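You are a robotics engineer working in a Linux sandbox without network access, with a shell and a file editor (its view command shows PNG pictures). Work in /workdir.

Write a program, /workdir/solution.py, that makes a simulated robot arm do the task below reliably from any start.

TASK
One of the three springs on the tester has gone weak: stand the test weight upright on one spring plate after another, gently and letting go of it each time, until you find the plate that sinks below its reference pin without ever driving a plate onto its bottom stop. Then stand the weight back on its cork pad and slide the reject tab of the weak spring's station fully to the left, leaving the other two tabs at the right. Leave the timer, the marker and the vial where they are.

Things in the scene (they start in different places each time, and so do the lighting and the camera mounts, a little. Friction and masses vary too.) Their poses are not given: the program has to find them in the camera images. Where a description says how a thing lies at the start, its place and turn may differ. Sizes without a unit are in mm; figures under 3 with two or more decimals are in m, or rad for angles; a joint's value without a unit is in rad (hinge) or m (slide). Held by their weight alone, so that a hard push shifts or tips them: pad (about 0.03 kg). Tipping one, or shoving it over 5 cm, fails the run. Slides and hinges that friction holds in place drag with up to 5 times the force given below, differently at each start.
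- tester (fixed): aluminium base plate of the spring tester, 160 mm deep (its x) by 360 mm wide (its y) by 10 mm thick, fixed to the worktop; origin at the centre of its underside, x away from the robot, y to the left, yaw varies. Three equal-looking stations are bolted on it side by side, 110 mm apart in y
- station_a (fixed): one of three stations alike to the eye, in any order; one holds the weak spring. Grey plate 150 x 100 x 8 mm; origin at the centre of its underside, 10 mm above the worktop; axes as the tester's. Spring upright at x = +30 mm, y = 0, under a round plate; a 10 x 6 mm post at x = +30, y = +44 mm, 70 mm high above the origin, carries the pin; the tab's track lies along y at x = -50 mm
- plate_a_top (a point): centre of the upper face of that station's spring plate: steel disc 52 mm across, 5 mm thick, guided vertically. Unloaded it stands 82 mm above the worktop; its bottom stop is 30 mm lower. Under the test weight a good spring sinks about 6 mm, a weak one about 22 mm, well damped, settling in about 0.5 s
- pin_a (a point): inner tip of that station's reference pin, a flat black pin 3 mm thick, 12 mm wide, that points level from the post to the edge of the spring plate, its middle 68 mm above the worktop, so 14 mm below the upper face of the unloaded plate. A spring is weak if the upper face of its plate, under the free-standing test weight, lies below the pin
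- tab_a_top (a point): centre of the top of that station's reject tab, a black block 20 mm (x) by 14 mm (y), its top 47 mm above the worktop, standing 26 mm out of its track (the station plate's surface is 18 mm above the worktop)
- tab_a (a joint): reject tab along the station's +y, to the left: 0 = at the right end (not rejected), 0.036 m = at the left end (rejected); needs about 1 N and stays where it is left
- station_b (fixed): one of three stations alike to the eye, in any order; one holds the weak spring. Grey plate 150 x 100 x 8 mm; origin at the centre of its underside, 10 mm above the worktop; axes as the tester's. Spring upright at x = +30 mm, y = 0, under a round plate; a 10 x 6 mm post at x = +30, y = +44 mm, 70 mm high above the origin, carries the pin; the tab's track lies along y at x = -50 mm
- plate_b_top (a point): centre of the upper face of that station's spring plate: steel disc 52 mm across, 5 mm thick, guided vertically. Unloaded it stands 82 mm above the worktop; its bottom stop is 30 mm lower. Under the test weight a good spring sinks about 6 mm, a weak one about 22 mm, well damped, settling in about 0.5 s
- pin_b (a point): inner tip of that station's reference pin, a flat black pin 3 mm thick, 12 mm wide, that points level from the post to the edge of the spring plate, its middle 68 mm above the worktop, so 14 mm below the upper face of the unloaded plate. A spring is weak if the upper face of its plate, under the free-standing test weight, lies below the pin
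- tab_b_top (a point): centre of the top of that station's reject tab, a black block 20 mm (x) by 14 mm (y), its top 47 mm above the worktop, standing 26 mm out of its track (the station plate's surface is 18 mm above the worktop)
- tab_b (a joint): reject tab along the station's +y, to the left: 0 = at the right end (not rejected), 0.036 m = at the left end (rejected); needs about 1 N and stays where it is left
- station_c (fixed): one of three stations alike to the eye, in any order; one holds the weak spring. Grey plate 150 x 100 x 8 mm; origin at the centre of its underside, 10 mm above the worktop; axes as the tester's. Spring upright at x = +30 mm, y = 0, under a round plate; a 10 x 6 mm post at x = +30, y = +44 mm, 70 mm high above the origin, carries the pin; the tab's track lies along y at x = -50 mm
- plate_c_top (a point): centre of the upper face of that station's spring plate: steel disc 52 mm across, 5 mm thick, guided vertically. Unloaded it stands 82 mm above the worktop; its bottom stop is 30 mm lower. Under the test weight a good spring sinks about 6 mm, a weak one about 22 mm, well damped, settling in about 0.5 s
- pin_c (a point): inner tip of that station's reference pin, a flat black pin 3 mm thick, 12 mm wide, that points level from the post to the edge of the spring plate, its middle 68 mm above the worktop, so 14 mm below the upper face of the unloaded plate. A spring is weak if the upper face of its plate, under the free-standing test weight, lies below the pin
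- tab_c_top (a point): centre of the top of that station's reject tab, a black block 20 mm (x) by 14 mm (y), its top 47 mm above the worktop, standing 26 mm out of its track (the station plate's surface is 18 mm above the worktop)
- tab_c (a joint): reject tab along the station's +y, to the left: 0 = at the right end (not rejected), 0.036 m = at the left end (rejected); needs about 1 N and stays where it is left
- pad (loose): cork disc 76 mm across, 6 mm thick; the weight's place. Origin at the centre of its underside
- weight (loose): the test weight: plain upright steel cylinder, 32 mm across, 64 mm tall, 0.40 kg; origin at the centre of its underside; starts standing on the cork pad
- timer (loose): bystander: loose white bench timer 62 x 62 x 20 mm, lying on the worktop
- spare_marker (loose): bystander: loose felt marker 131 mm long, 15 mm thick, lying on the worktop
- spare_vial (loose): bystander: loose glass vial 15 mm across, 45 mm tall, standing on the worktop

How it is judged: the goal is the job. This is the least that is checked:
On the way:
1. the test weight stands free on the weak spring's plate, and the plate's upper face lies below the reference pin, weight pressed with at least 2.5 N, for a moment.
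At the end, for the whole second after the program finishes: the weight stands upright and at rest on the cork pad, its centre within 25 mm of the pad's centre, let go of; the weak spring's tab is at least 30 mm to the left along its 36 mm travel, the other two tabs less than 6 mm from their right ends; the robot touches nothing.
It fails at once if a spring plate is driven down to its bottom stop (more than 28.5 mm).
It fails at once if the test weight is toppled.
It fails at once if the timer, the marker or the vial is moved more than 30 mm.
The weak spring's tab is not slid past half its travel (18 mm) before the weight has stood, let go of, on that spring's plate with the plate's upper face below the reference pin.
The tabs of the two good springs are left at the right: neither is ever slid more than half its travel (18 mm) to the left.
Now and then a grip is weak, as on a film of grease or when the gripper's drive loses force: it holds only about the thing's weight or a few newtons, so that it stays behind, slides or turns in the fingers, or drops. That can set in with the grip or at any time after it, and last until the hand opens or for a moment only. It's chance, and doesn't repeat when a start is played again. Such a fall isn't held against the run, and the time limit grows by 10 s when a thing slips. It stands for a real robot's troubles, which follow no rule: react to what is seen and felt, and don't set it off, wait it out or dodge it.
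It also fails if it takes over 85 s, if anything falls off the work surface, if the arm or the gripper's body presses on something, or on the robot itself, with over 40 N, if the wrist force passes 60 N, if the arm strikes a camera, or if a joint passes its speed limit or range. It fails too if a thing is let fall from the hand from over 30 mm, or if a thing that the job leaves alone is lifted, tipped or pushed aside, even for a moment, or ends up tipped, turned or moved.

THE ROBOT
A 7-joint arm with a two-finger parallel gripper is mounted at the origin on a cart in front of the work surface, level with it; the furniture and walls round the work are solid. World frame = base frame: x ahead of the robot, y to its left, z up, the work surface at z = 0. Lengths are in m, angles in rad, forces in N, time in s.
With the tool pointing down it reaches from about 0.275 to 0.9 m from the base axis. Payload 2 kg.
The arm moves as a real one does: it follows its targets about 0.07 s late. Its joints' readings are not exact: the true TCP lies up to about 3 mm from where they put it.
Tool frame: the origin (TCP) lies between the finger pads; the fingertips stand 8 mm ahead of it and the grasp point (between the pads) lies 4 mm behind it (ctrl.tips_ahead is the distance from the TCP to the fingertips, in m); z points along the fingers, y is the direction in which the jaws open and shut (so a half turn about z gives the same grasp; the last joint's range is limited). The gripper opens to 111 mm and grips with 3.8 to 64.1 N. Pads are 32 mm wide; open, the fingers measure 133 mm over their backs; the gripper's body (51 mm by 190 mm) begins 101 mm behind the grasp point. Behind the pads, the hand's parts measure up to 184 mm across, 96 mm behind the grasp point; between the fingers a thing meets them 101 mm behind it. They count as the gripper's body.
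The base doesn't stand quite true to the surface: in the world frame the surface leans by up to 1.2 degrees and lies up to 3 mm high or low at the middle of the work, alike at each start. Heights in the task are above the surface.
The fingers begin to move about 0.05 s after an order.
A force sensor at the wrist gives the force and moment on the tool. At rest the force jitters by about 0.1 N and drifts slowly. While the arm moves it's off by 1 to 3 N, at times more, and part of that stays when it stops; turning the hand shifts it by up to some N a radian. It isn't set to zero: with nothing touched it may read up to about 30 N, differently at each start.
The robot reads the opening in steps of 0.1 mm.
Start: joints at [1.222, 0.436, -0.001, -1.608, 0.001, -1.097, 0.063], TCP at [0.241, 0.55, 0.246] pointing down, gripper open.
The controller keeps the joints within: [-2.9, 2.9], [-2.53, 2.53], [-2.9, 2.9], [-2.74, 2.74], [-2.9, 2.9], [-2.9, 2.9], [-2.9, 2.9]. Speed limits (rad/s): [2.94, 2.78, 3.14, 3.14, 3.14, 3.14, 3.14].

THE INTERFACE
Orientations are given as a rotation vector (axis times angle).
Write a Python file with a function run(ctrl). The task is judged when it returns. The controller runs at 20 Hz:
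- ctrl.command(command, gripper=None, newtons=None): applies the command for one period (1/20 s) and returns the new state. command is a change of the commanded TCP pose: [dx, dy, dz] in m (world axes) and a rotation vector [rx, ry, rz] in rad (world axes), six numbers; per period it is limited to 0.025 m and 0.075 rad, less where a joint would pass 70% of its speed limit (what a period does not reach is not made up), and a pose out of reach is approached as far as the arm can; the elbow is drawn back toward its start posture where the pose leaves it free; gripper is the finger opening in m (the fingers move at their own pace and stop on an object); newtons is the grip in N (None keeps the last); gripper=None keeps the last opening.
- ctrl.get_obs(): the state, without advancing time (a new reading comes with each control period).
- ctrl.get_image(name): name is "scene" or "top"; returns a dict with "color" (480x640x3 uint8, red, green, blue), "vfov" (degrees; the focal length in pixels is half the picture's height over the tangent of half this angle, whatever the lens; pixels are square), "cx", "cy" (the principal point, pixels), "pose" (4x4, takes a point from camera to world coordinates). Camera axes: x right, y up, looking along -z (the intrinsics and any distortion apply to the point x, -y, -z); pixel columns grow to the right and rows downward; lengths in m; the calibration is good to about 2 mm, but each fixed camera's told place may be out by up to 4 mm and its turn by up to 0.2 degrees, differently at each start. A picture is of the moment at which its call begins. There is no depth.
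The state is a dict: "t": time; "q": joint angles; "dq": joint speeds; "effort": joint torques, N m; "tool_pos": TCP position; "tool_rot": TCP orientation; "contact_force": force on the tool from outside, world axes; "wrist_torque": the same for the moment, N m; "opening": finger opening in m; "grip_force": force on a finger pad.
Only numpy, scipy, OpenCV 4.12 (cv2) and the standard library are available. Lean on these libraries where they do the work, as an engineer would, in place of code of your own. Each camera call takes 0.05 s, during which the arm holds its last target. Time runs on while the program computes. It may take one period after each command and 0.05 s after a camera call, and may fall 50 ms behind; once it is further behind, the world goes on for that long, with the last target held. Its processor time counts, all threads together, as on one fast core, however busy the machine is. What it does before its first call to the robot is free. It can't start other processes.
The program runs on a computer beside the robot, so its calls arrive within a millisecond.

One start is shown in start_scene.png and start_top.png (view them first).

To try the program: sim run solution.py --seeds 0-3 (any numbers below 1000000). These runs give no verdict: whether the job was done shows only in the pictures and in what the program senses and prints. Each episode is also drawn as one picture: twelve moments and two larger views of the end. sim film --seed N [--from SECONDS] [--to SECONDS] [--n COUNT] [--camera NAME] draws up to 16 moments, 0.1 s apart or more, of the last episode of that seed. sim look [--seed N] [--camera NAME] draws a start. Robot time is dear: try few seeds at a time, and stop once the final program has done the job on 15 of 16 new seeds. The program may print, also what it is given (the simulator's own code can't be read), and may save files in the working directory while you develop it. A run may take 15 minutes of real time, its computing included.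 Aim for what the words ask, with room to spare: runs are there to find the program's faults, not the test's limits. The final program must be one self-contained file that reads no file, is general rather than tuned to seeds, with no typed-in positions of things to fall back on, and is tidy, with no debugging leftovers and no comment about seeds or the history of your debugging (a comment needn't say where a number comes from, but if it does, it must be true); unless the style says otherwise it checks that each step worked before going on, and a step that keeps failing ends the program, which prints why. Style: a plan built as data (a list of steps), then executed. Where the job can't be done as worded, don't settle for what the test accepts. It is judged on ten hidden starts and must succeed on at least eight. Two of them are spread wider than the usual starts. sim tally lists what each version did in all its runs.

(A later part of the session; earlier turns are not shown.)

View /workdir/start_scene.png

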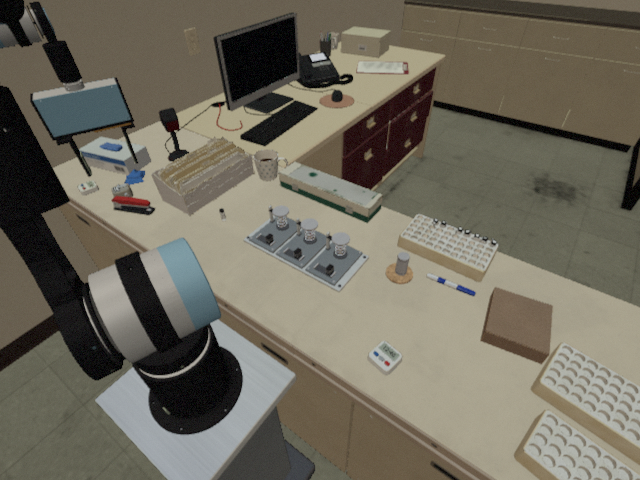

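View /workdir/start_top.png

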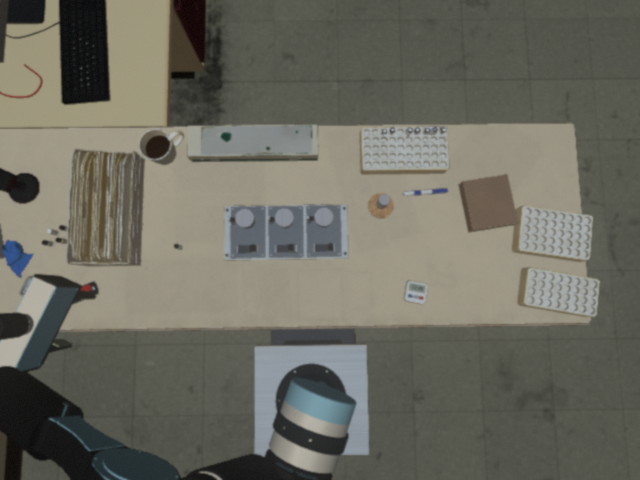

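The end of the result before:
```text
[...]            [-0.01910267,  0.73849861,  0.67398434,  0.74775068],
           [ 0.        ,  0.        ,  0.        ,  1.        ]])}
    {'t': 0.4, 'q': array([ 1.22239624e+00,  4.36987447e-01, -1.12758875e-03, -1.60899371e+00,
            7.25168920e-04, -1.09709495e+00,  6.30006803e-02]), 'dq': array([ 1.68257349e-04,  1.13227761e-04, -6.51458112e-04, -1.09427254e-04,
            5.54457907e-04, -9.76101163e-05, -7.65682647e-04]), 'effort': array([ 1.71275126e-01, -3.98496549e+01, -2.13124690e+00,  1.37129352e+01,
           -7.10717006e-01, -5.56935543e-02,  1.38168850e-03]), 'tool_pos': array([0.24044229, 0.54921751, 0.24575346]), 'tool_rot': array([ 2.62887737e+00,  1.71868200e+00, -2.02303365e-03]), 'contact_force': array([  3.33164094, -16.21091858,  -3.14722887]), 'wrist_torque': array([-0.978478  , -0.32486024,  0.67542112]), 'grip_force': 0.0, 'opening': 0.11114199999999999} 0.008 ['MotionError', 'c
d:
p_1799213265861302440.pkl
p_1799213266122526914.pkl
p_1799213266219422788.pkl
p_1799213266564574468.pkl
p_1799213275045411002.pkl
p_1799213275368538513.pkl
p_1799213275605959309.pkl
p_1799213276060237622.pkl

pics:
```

```bash
cd /workdir; cat > v.py <<'E'
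import pickle,glob,cv2,numpy as np
D=[pickle.load(open(f,'rb')) for f in sorted(glob.glob('d/p_*.pkl'))]
for n in ('top','scene'):
    ims=[d[n][0]['color'][...,::-1] for d in D]
    cv2.imwrite(f'pics/all_{n}.png',np.vstack([np.hstack(ims[i:i+3]) for i in (0,3)]+[np.hstack(ims[6:8]+[ims[0]*0])]))
d=D[0]
for n,(x0,y0,x1,y1) in (('top',(200,160,440,300)),('scene',(220,180,460,320))):
    a=np.mean([i['color'] for i in d[n]],0).astype(np.uint8)
    print(np.std([i['color'] for i in d[n]],0).mean())
    cv2.imwrite(f'pics/z_{n}.png',cv2.resize(a[y0:y1,x0:x1,::-1],None,fx=6,fy=6,interpolation=cv2.INTER_CUBIC))
E
python3 v.py
```

View /workdir/pics/all_top.png

View /workdir/pics/all_scene.png

View /workdir/pics/z_top.png

View /workdir/pics/z_scene.png

```text
0.7287755156207428
1.6393451484027164
```

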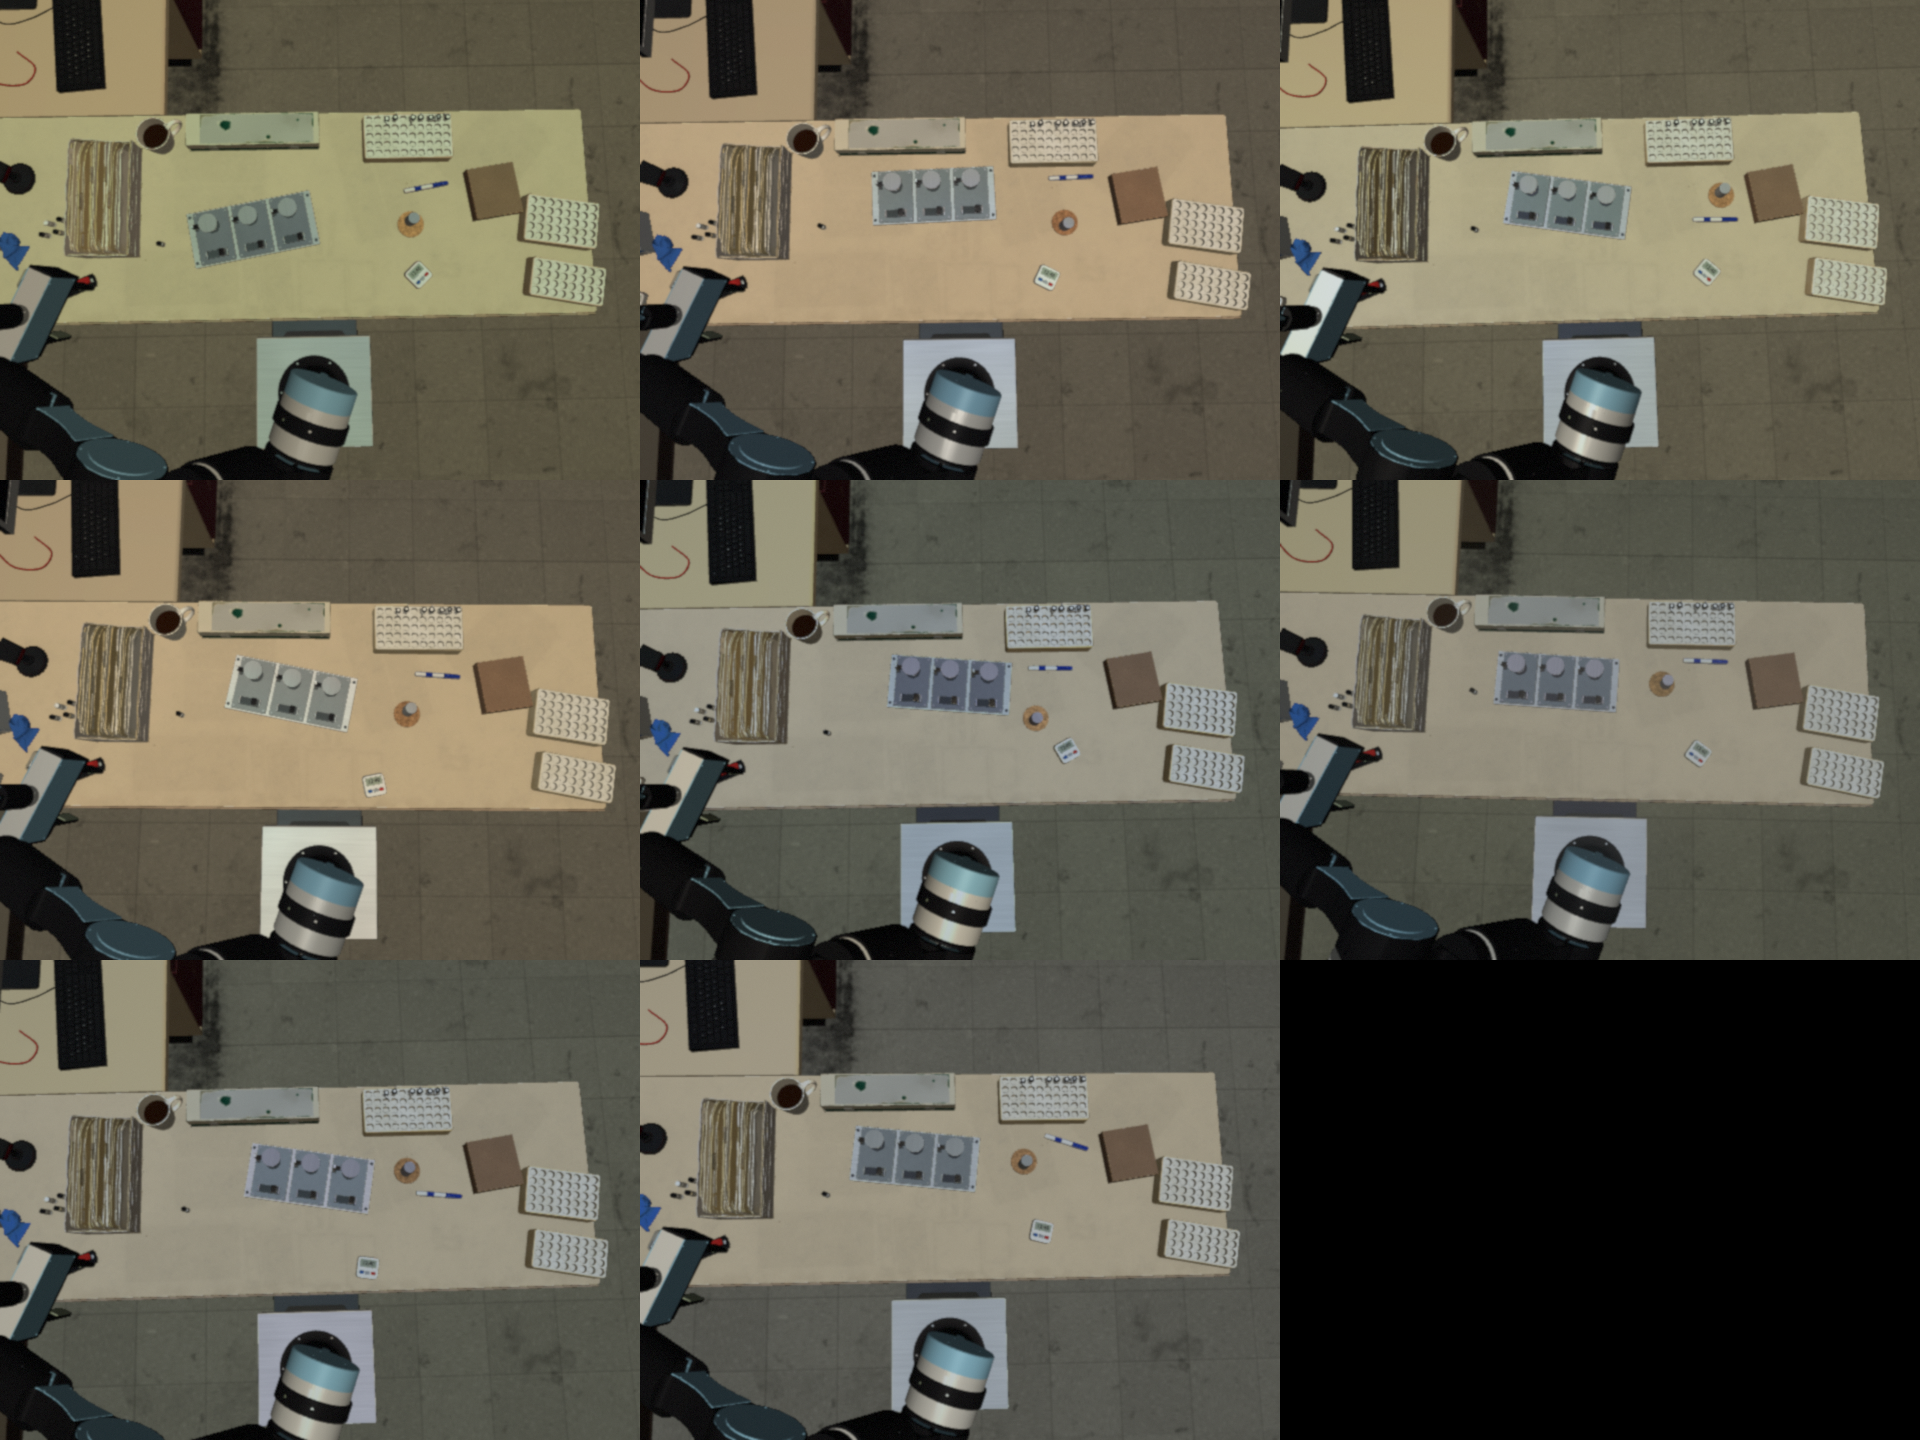

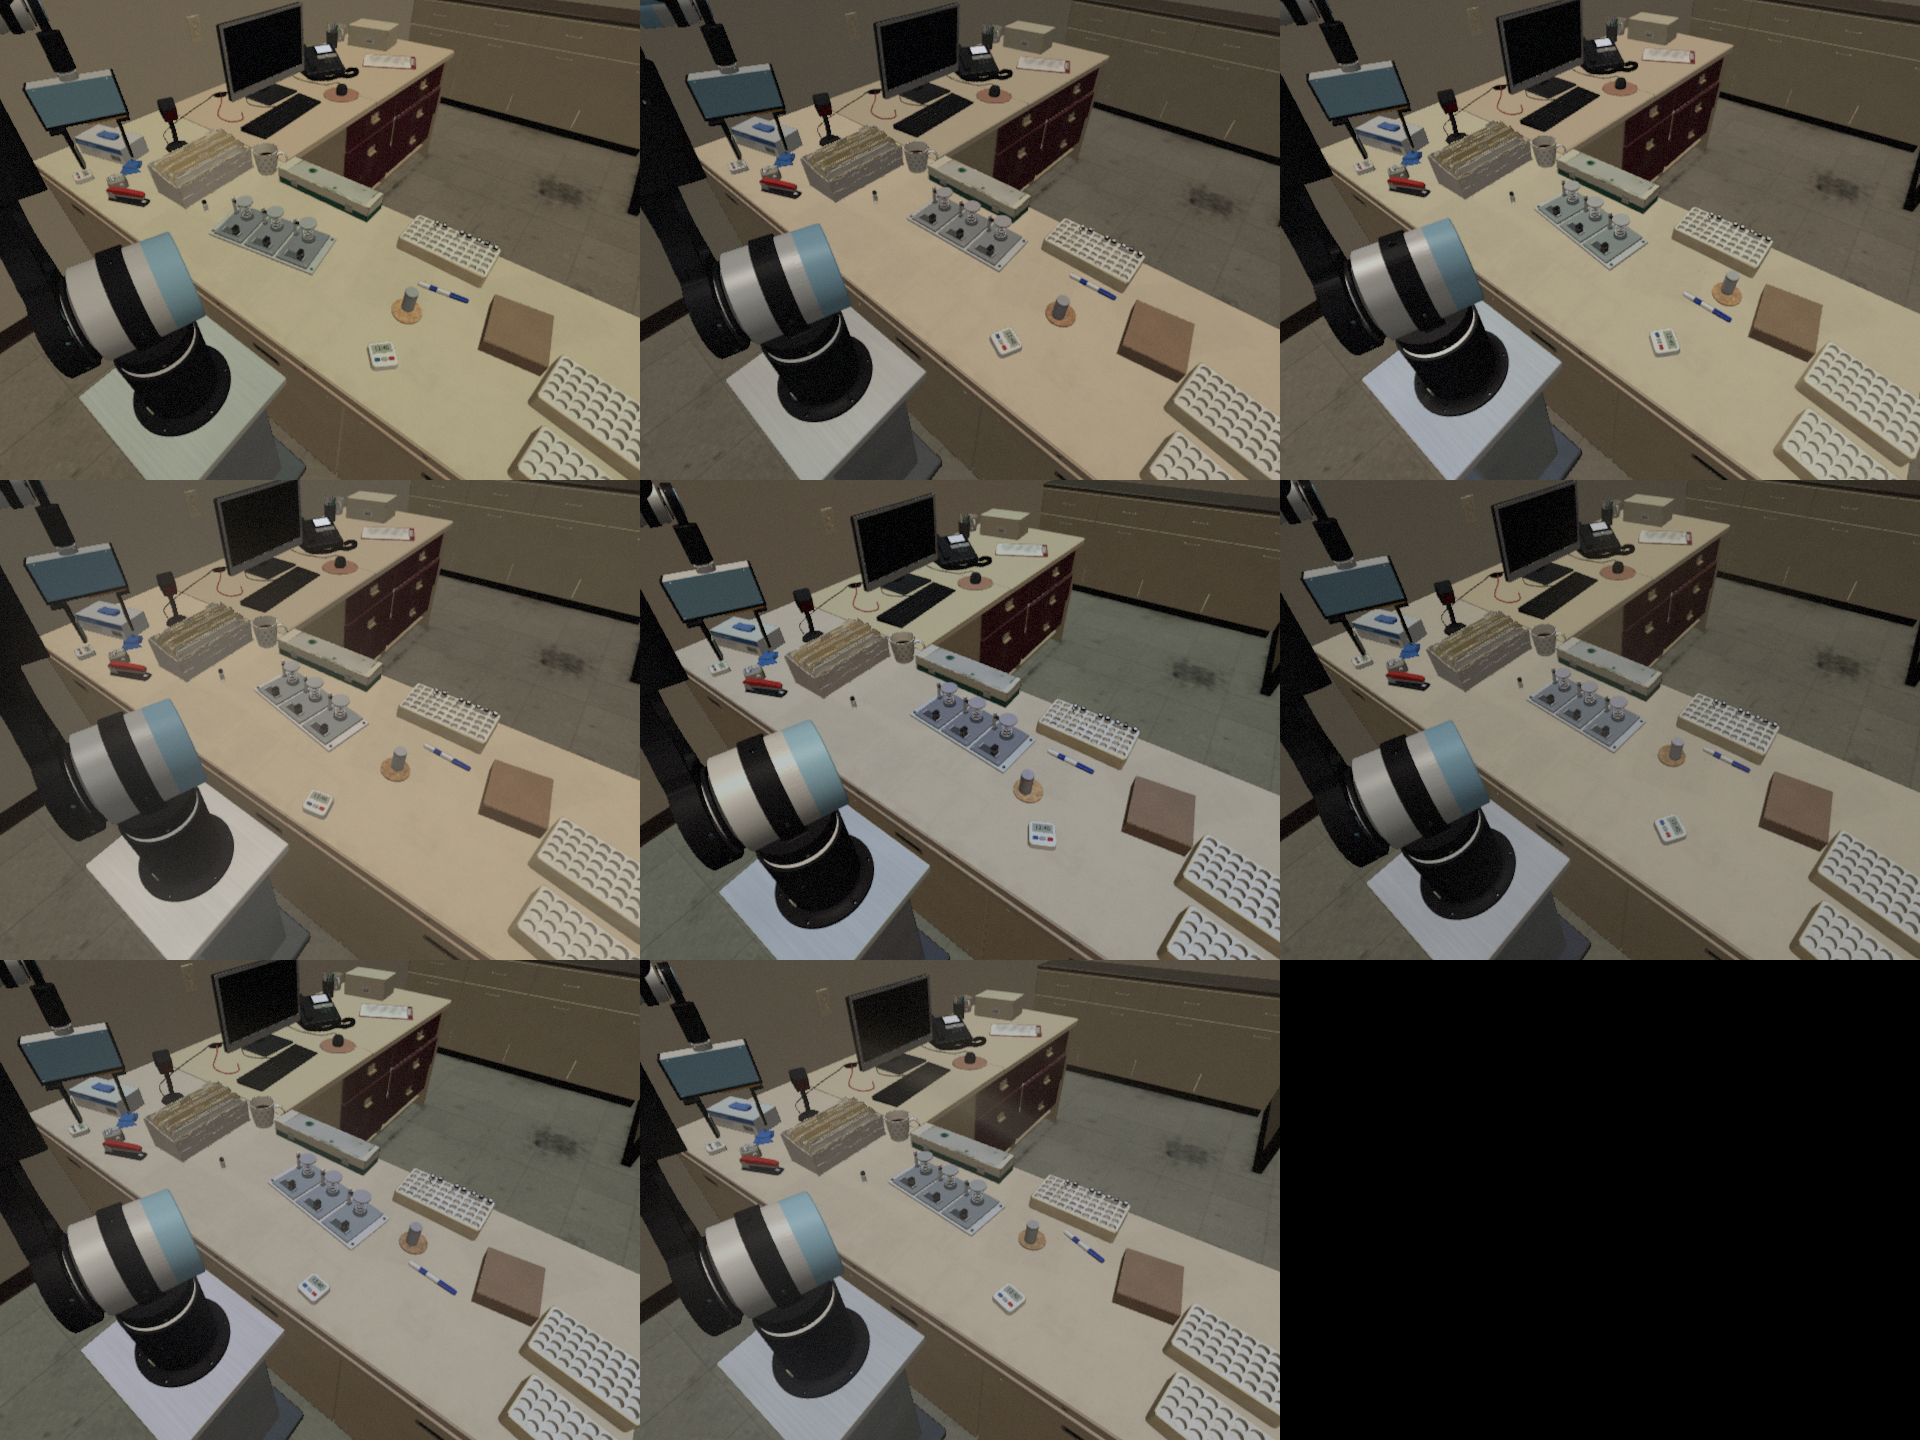

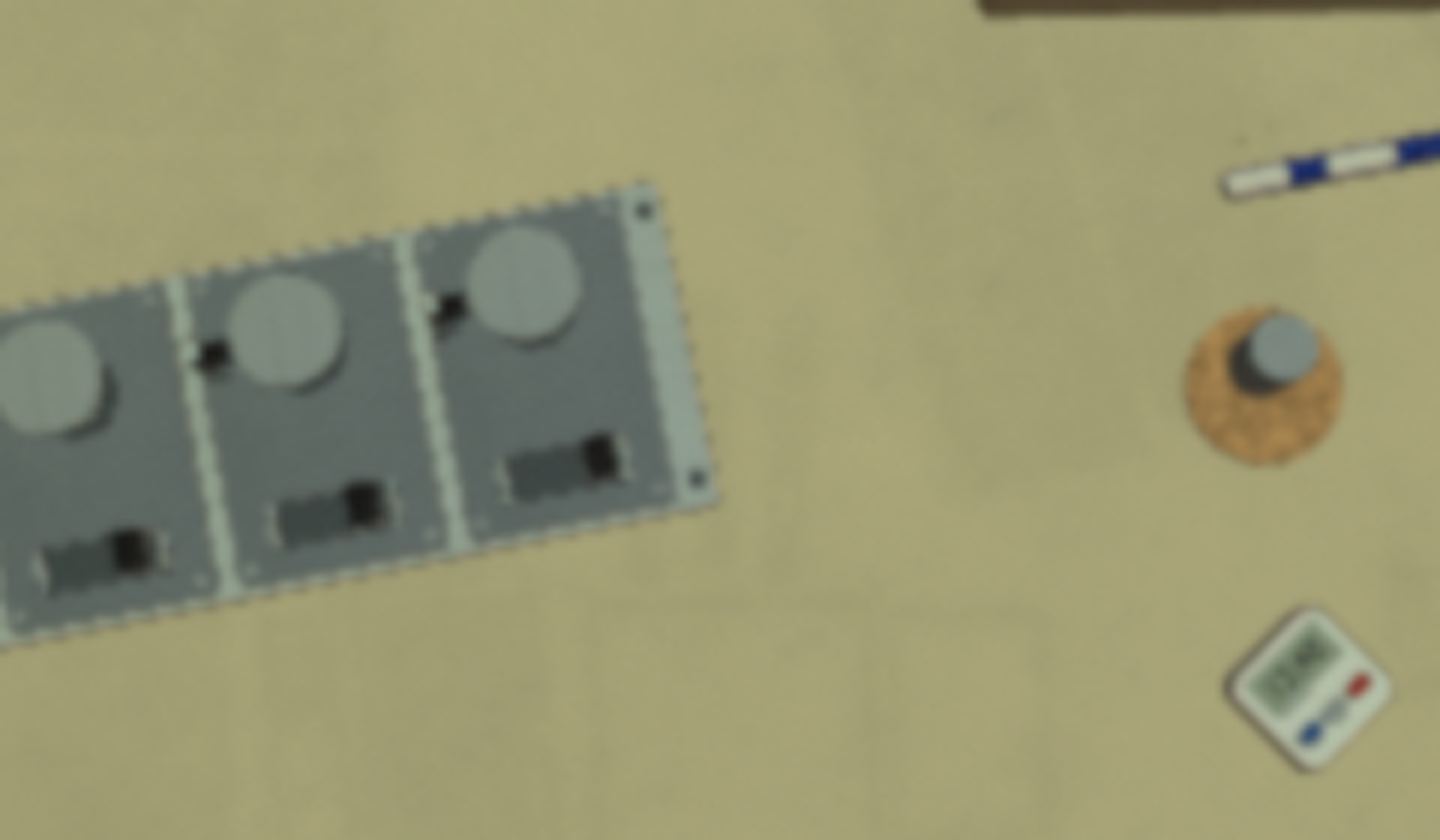

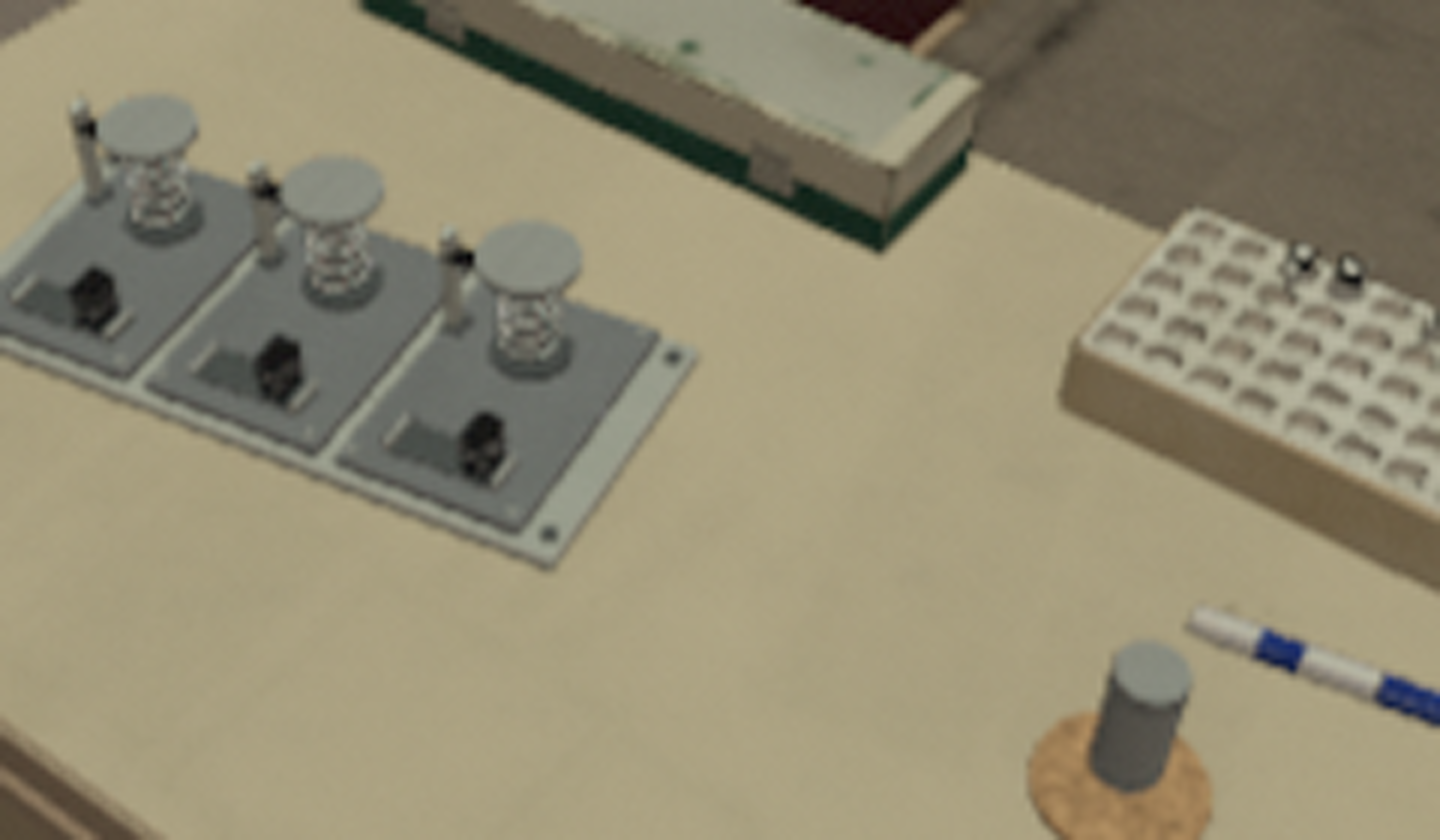

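```bash
cd /workdir; cat > vis.py <<'E'
import cv2
import numpy as np
from scipy.spatial.transform import Rotation

cv2.setNumThreads(1)

# Sizes from the task description, in metres; heights are above the worktop.
STATION_Y = (-0.110, 0.0, 0.110)
PLATE_X, PLATE_Z, PLATE_RADIUS = 0.030, 0.082, 0.026
PIN_BELOW_PLATE = 0.014
TAB_X, TAB_TOP, TAB_WIDTH, TAB_TRAVEL = -0.050, 0.047, 0.014, 0.036
PAD_RADIUS, PAD_TOP = 0.038, 0.006
WEIGHT_RADIUS, WEIGHT_HEIGHT = 0.016, 0.064
UP = np.array([0.0, 0.0, 1.0])


# ---------------------------------------------------------------- geometry

def turn(yaw):
    c, s = np.cos(yaw), np.sin(yaw)
    return np.array([[c, -s, 0.0], [s, c, 0.0], [0.0, 0.0, 1.0]])


def rotation(vector):
    return cv2.Rodrigues(np.asarray(vector, float))[0]


ANGLES = np.linspace(0, 2 * np.pi, 20, endpoint=False)
CIRCLE = np.c_[np.cos(ANGLES), np.sin(ANGLES), 0 * ANGLES]
SQUARE = np.array([[-.5, -.5, 0], [.5, -.5, 0], [.5, .5, 0], [-.5, .5, 0]])


def prism(name, outline, x, y, bottom, top):
    """A convex solid: its name and its corners, lower face first."""
    return name, np.vstack([outline + (x, y, bottom), outline + (x, y, top)])


def box(name, x, y, depth, width, bottom, top):
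    return prism(name, SQUARE * (depth, width, 0), x, y, bottom, top)


def cylinder(name, x, y, radius, bottom, top):
    return prism(name, CIRCLE * radius, x, y, bottom, top)


def placed(solids, rot, origin):
    return [(name, corners @ rot.T + origin) for name, corners in solids]


def tab_solid(y, slid):
    return box("tab", TAB_X, y - TAB_TRAVEL / 2 + slid, 0.020, TAB_WIDTH, 0.021, TAB_TOP)


def spring_solids(y, sink):
    top = PLATE_Z - sink
    return [cylinder("spring", PLATE_X, y, 0.014, 0.021, top - 0.005),
            cylinder("plate", PLATE_X, y, PLATE_RADIUS, top - 0.005, top)]


def tester_solids():
    """The unloaded tester in its own frame, in drawing order (back to front)."""
    solids = [box("base", 0, 0, 0.160, 0.360, 0, 0.010)]
    for y in STATION_Y[::-1]:
        solids += [box("station", 0, y, 0.150, 0.100, 0.010, 0.018),
                   box("track", TAB_X, y, 0.024, 0.052, 0.018, 0.020),
                   cylinder("seat", PLATE_X, y, 0.019, 0.018, 0.021)]
    for y in STATION_Y[::-1]:
        solids += [box("post", PLATE_X, y + 0.044, 0.010, 0.006, 0.018, 0.080),
                   box("pin", PLATE_X, y + 0.035, 0.012, 0.013, 0.0665, 0.0695),
                   *spring_solids(y, 0.0), tab_solid(y, 0.0)]
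    return solids


def pad_solid(centre):
    return cylinder("pad", centre[0], centre[1], PAD_RADIUS, 0, PAD_TOP)


def weight_solid(foot):
    return cylinder("weight", foot[0], foot[1], WEIGHT_RADIUS, foot[2], foot[2] + WEIGHT_HEIGHT)


TESTER = tester_solids()


# ------------------------------------------------- drawing and model fitting

class Camera:
    def __init__(self, rot, place, focal, centre):
        self.rot, self.place, self.focal, self.centre = rot, place, focal, centre

    @classmethod
    def of(cls, shot):
        focal = shot["color"].shape[0] / 2 / np.tan(np.radians(shot["vfov"]) / 2)
        pose = np.asarray(shot["pose"], float)
        return cls(pose[:3, :3], pose[:3, 3], focal, np.array([shot["cx"], shot["cy"]]))

    def corrected(self, error, surface):
        """This camera, less its mounting error, in the frame of the worktop."""
        rot, origin = surface
        return Camera(rot.T @ rotation(error[3:]) @ self.rot,
                      rot.T @ (self.place + error[:3] - origin), self.focal, self.centre)

    def project(self, points):
        local = (points - self.place) @ self.rot
        return self.centre + self.focal * local[..., :2] * (-1, 1) / local[..., 2:]

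    def on_level(self, pixel, height):
        """The point at the given height that is seen at a pixel."""
        ray = self.rot @ np.r_[(np.asarray(pixel) - self.centre) * (1, -1) / self.focal, -1]
        return self.place + ray * (height - self.place[2]) / ray[2]


class Patch:
    """A window of a picture, compared with flat-coloured drawings of solids."""
    FINE = 4

    def __init__(self, picture, camera, solids, margin, blur):
        pixels = camera.project(np.vstack([corners for _, corners in solids]))
        size = np.array(picture.shape[1::-1])
        self.low = np.clip(np.floor(pixels.min(0)) - margin, 0, size - 8).astype(int)
        self.high = np.clip(np.ceil(pixels.max(0)) + margin, self.low + 8, size).astype(int)
        self.window = np.s_[self.low[1]:self.high[1], self.low[0]:self.high[0]]
        self.seen = picture[self.window]
        self.blur = blur

    def faces(self, camera, solids):
        """Polygons to fill: each solid's outline, then its face nearer the camera."""
        pixels = camera.project(np.vstack([corners for _, corners in solids]))
        fine = np.rint(((pixels - self.low + 0.5) * self.FINE - 0.5) * 16).astype(np.int32)
        start = 0
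        for name, corners in solids:
            count = len(corners)
            own = fine[start:start + count]
            start += count
            upper = (corners[-1] - corners[count // 2 - 1]) @ (camera.place - corners[-1]) > 0
            yield name + " side", cv2.convexHull(own)
            yield name, own[count // 2:] if upper else own[:count // 2]

    def paint(self, faces, colours, channels):
        height, width = self.seen.shape[:2]
        canvas = np.zeros((height * self.FINE, width * self.FINE, channels), np.uint8)
        for name, polygon in faces:
            cv2.fillConvexPoly(canvas, polygon, colours[name], cv2.LINE_8, 4)
        small = cv2.resize(canvas, (width, height), interpolation=cv2.INTER_AREA)
        return cv2.GaussianBlur(small.astype(np.float32), (0, 0), self.blur)

    def draw(self, camera, solids, colours, behind):
        """The picture expected of the solids in front of `behind`."""
        drawn = self.paint(self.faces(camera, solids), colours, 4)
        return drawn[..., :3] + (1 - drawn[..., 3:] / 255) * behind

    def learn_colours(self, camera, solids):
        """Best colour for each kind of face and for the ground, and the pixels near the solids."""
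        faces = list(self.faces(camera, solids))
        names = sorted({name for name, _ in faces})
        layers = [self.paint(faces, {n: [255 * (n == m) for m in names[i:i + 4]] for n in names}, 4)
                  for i in range(0, len(names), 4)]
        shares = np.dstack(layers)[..., :len(names)] / 255
        covered = shares.sum(2)
        near = cv2.dilate((covered > 0.5).astype(np.uint8), np.ones((7, 7))) > 0
        design = np.c_[shares[near], 1 - covered[near]]
        mean = self.seen[near].mean(0)
        solved = mean + np.linalg.solve(design.T @ design + 0.05 * np.eye(len(names) + 1),
                                        design.T @ (self.seen[near] - mean))
        solved = np.clip(solved, 0, 255)
        return {n: (*map(float, c), 255) for n, c in zip(names, solved)}, solved[-1], near


def refine(mismatch, values, steps, prior, spread):
    """One robust Gauss-Newton step on a picture mismatch, with a Gaussian prior."""
    noise = 25.0
    residual = mismatch(values)
    slopes = np.array([(mismatch(values + d) - mismatch(values - d)) / (2 * s)
                       for d, s in zip(np.diag(steps), steps)], float)
    trusted = slopes / (1 + (residual / noise) ** 2) / noise ** 2
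    stiffness = 1 / np.asarray(spread, float) ** 2
    return values - np.linalg.solve(trusted @ slopes.T + np.diag(stiffness),
                                    trusted @ residual + stiffness * (values - prior))


BLUR = {"top": 0.9, "scene": 0.55}
WORK_X, WORK_Y, CELL = (0.15, 0.90), (-0.70, 0.70), 0.003


def plan_view(picture, camera, height):
    """The picture resampled on a level grid (rows x, columns y), relative to the worktop's colour."""
    x, y = np.meshgrid(np.arange(*WORK_X, CELL), np.arange(*WORK_Y, CELL), indexing="ij")
    pixels = camera.project(np.dstack([x, y, np.full_like(x, height)])).astype(np.float32)
    view = cv2.remap(picture, pixels, None, cv2.INTER_LINEAR, borderMode=cv2.BORDER_REPLICATE)
    samples = view[::4, ::4].reshape(-1, 3)
    brightness = samples.sum(1)
    return view / np.median(samples[brightness > np.median(brightness)], axis=0)


def best_match(scores, template):
    _, score, _, (column, row) = cv2.minMaxLoc(scores)
    return score, np.array([WORK_X[0] + CELL * (row + template.shape[0] // 2),
                            WORK_Y[0] + CELL * (column + template.shape[1] // 2)])


def spot_tester(picture, camera):
    """Rough (score, x, y, yaw) of the tester in the top picture."""
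    view = plan_view(picture, camera, 0.018).mean(2).astype(np.float32)
    shades = {"station": 0.62, "track": 0.42, "tab": 0.15, "plate": 0.8, "pin": 0.2}
    found = []
    for yaw in np.radians(np.arange(-45, 46, 3)):
        outline = (SQUARE * (0.19, 0.39, 0)) @ turn(yaw).T
        half = np.ceil(outline.max(0)[:2] / CELL).astype(int)
        template = np.ones(2 * half + 1, np.float32)
        for name, corners in placed(TESTER, turn(yaw), 0):
            if name in shades:
                cells = np.rint((corners[:, :2] / CELL + half)[:, ::-1] * 16).astype(np.int32)
                cv2.fillConvexPoly(template, cv2.convexHull(cells), shades[name], cv2.LINE_8, 4)
        score, centre = best_match(cv2.matchTemplate(view, template, cv2.TM_CCOEFF_NORMED), template)
        found.append((score, *centre, yaw))
    return max(found)


def spot_pad(picture, camera):
    """Rough (score, x, y) of the pad in the top picture: an orange ring round the grey weight."""
    view = plan_view(picture, camera, PAD_TOP)
    orange = (view[..., 0] - view[..., 2]).astype(np.float32)
    radius = CELL * np.hypot(*np.mgrid[-17:18, -17:18])
    template = ((radius < PAD_RADIUS) & (radius > WEIGHT_RADIUS)).astype(np.float32)
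    _, centre = best_match(cv2.matchTemplate(orange, template, cv2.TM_CCOEFF), template)
    row, column = np.rint((centre - (WORK_X[0], WORK_Y[0])) / CELL).astype(int)
    around = orange[row - 17:row + 18, column - 17:column + 18]
    return cv2.matchTemplate(around, template, cv2.TM_CCOEFF_NORMED).item(), *centre


def survey(pictures, cameras, log=None):
    score, *tester = spot_tester(pictures["top"], cameras["top"])
    pad_score, *pad = spot_pad(pictures["top"], cameras["top"])
    middle = np.array([tester[0], (tester[1] + pad[1]) / 2, 0])
    # tester x, y, yaw | pad x, y | weight x, y | worktop height, lean | both cameras' errors
    prior = np.r_[tester, pad, pad, np.zeros(15)]
    camera_spread = [0.0025] * 3 + [0.002] * 3
    spread = np.r_[0.02, 0.02, 0.1, [0.02] * 4, 0.003, 0.012, 0.012, camera_spread, camera_spread]

    def unpack(v):
        surface = rotation([v[8], v[9], 0]), middle + v[7] * UP - rotation([v[8], v[9], 0]) @ middle
        eyes = {"top": cameras["top"].corrected(v[10:16], surface),
                "scene": cameras["scene"].corrected(v[16:22], surface)}
        groups = (placed(TESTER, turn(v[2]), (v[0], v[1], 0)),
                  [pad_solid(v[3:5]), weight_solid((v[5], v[6], PAD_TOP))])
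        return surface, eyes, groups

    values = prior.copy()
    steps = np.r_[0.001, 0.001, 0.006, [0.001] * 5, 0.008, 0.008, [0.001] * 12]
    for it in range(8):
        _, eyes, groups = unpack(values)
        views = []
        for name, eye in eyes.items():
            for index, solids in enumerate(groups):
                patch = Patch(pictures[name], eye, solids, 6, BLUR[name])
                views.append((name, index, patch, *patch.learn_colours(eye, solids)))

        def mismatch(v):
            _, eyes, groups = unpack(v)
            return np.concatenate([(patch.draw(eyes[name], groups[index], colours, ground) - patch.seen)[near].ravel()
                                   for name, index, patch, colours, ground, near in views])
        new = refine(mismatch, values, steps, prior, spread)
        if log: log(it, new - values, mismatch(values))
        values = new
    return score, pad_score, prior, values, views, unpack(values)
E
cat > t1.py <<'E'
import pickle,glob,time,sys
from vis import *
np.set_printoptions(precision=1,suppress=True,linewidth=200)
D=[pickle.load(open(f,'rb')) for f in sorted(glob.glob('d/p_*.pkl'))]
rows=[]
for k,d in enumerate(D):
    pics={n:np.mean([s['color'] for s in d[n][:2]],0).astype(np.float32) for n in ('top','scene')}
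    cams={n:Camera.of(d[n][0]) for n in pics}
    t=time.process_time(); L=[]
    s,ps,prior,v,views,(surf,eyes,groups)=survey(pics,cams,lambda i,dv,r:L.append((round(np.abs(dv[:8]).max()*1e3,1),round(float(r.std()),1))))
    print(k,round(s,2),round(ps,2),round(time.process_time()-t,2),[(float(a),b) for a,b in L]); print(prior[:7]*1e3,'\n',v*1e3)
    if k<3:
        row=np.zeros((190,480,3),np.uint8);x=0
        for name,index,patch,col,gr,near in views:
            im=np.vstack([patch.seen,patch.draw(eyes[name],groups[index],col,gr)]).clip(0,255).astype(np.uint8)[:190]
            row[:im.shape[0],x:x+im.shape[1]]=im;x+=im.shape[1]
        rows.append(row[:,:400])
cv2.imwrite('pics/fit.png',cv2.resize(np.vstack(rows[:2])[...,::-1],None,fx=4,fy=4,interpolation=cv2.INTER_CUBIC))
E
OMP_NUM_THREADS=1 python3 t1.py
```

View /workdir/pics/fit.png

```text
0 0.9 0.48 1.46 [(15.0, 12.7), (9.0, 10.1), (2.6, 7.7), (2.6, 6.5), (0.9, 6.3), (2.0, 6.2), (0.7, 6.3), (1.4, 6.2)]
[ 456.   173.   209.4  465.  -280.   465.  -280. ] 
 [ 456.3  171.4  182.2  464.3 -282.8  473.4 -280.1   -3.7   18.6    2.4    1.1   -0.4    2.6   -0.2   -1.     1.4   -4.3    0.9   -0.1   -0.4   -0.6    0.7]
1 0.82 0.56 1.34 [(10.6, 18.1), (5.7, 16.0), (1.9, 14.6), (1.4, 14.2), (1.9, 14.0), (0.5, 13.8), (0.9, 13.7), (0.7, 13.8)]
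[ 567.    65.    52.4  477.  -319.   477.  -319. ] 
 [ 569.    66.1   34.   484.5 -316.5  474.5 -314.2   -2.1   15.    -6.4    2.5   -0.2    2.3    0.3   -1.     0.1   -0.6   -5.4   -0.8   -0.5   -2.9   -0.2]
2 0.86 0.49 1.37 [(4.5, 15.9), (3.8, 14.1), (2.7, 11.9), (1.6, 10.7), (0.8, 10.5), (1.6, 10.7), (1.1, 10.6), (2.1, 10.6)]
[ 543.    80.  -157.1  558.  -370.   558.  -370. ] 
 [ 542.7   83.6 -164.5  560.5 -371.5  566.7 -367.4   -3.5   15.9   -5.4   -1.2   -0.5    1.7    2.1   -1.5    0.9    0.8   -0.1    0.7   -4.4   -3.4   -0.2]
3 0.76 0.65 1.42 [(4.9, 12.1), (4.3, 10.6), (1.7, 10.3), (0.8, 10.1), (2.0, 10.1), (2.0, 10.1), (2.0, 10.1), (1.6, 10.1)]
[ 531.    83.  -209.4  744.   455.   744.   455. ] 
 [ 530.1   84.8 -195.   744.1  456.4  744.9  457.8    1.7   15.8   -3.5   -0.3   -2.2   -0.9    2.1   -0.9    1.7    0.9    1.5   -0.3   -5.7   -1.9    2. ]
4 0.87 0.78 1.39 [(9.4, 14.6), (4.7, 12.8), (1.8, 12.3), (2.4, 11.9), (1.5, 11.7), (0.9, 11.7), (1.7, 11.6), (0.8, 11.6)]
[ 552.    14.  -104.7  444.  -238.   444.  -238. ] 
 [ 552.5   11.6  -85.7  449.  -240.4  441.9 -234.5   -4.4   11.     0.2    0.7   -2.     3.4   -0.7   -0.8    2.2   -0.8    1.3   -0.4   -6.6   -1.3   -2.7]
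5 0.86 0.45 1.35 [(3.6, 10.2), (5.1, 9.0), (2.3, 8.4), (0.7, 8.1), (3.4, 7.9), (2.5, 7.6), (1.4, 7.3), (1.1, 6.9)]
[ 540.   110.   -52.4  540.  -202.   540.  -202. ] 
 [ 540.9  112.4  -48.2  541.4 -197.3  540.4 -207.1   -1.3   14.5   -0.7   -0.7    0.3    3.1    1.5   -1.2    0.2   -1.4   -3.6   -2.2   -0.5    1.5    0.8]
6 0.83 0.64 1.52 [(10.2, 10.0), (2.3, 7.7), (1.2, 7.1), (0.7, 7.0), (0.6, 7.0), (0.2, 7.0), (1.7, 7.0), (1.3, 7.0)]
[ 525.     8.  -157.1  537.  -274.   537.  -274. ] 
 [ 526.8    7.1 -170.8  541.8 -275.6  539.  -271.4   -3.5   16.6    1.3   -0.5    0.2    5.6   -1.    -2.5    0.5    1.3    0.1   -3.2    3.2   -0.3   -2.1]
7 0.88 0.71 1.39 [(5.5, 11.1), (4.0, 10.8), (2.2, 10.1), (1.3, 10.0), (0.6, 10.2), (0.8, 10.1), (2.9, 9.9), (1.2, 10.0)]
[ 546.    89.  -104.7  534.  -226.   534.  -226. ] 
 [ 549.4   88.8 -108.5  539.  -225.1  529.9 -223.1   -3.5   17.1   -2.1    2.2   -0.3    2.9   -0.    -0.6   -1.4   -2.2   -4.6   -0.5   -1.8   -2.9    2.9]
```

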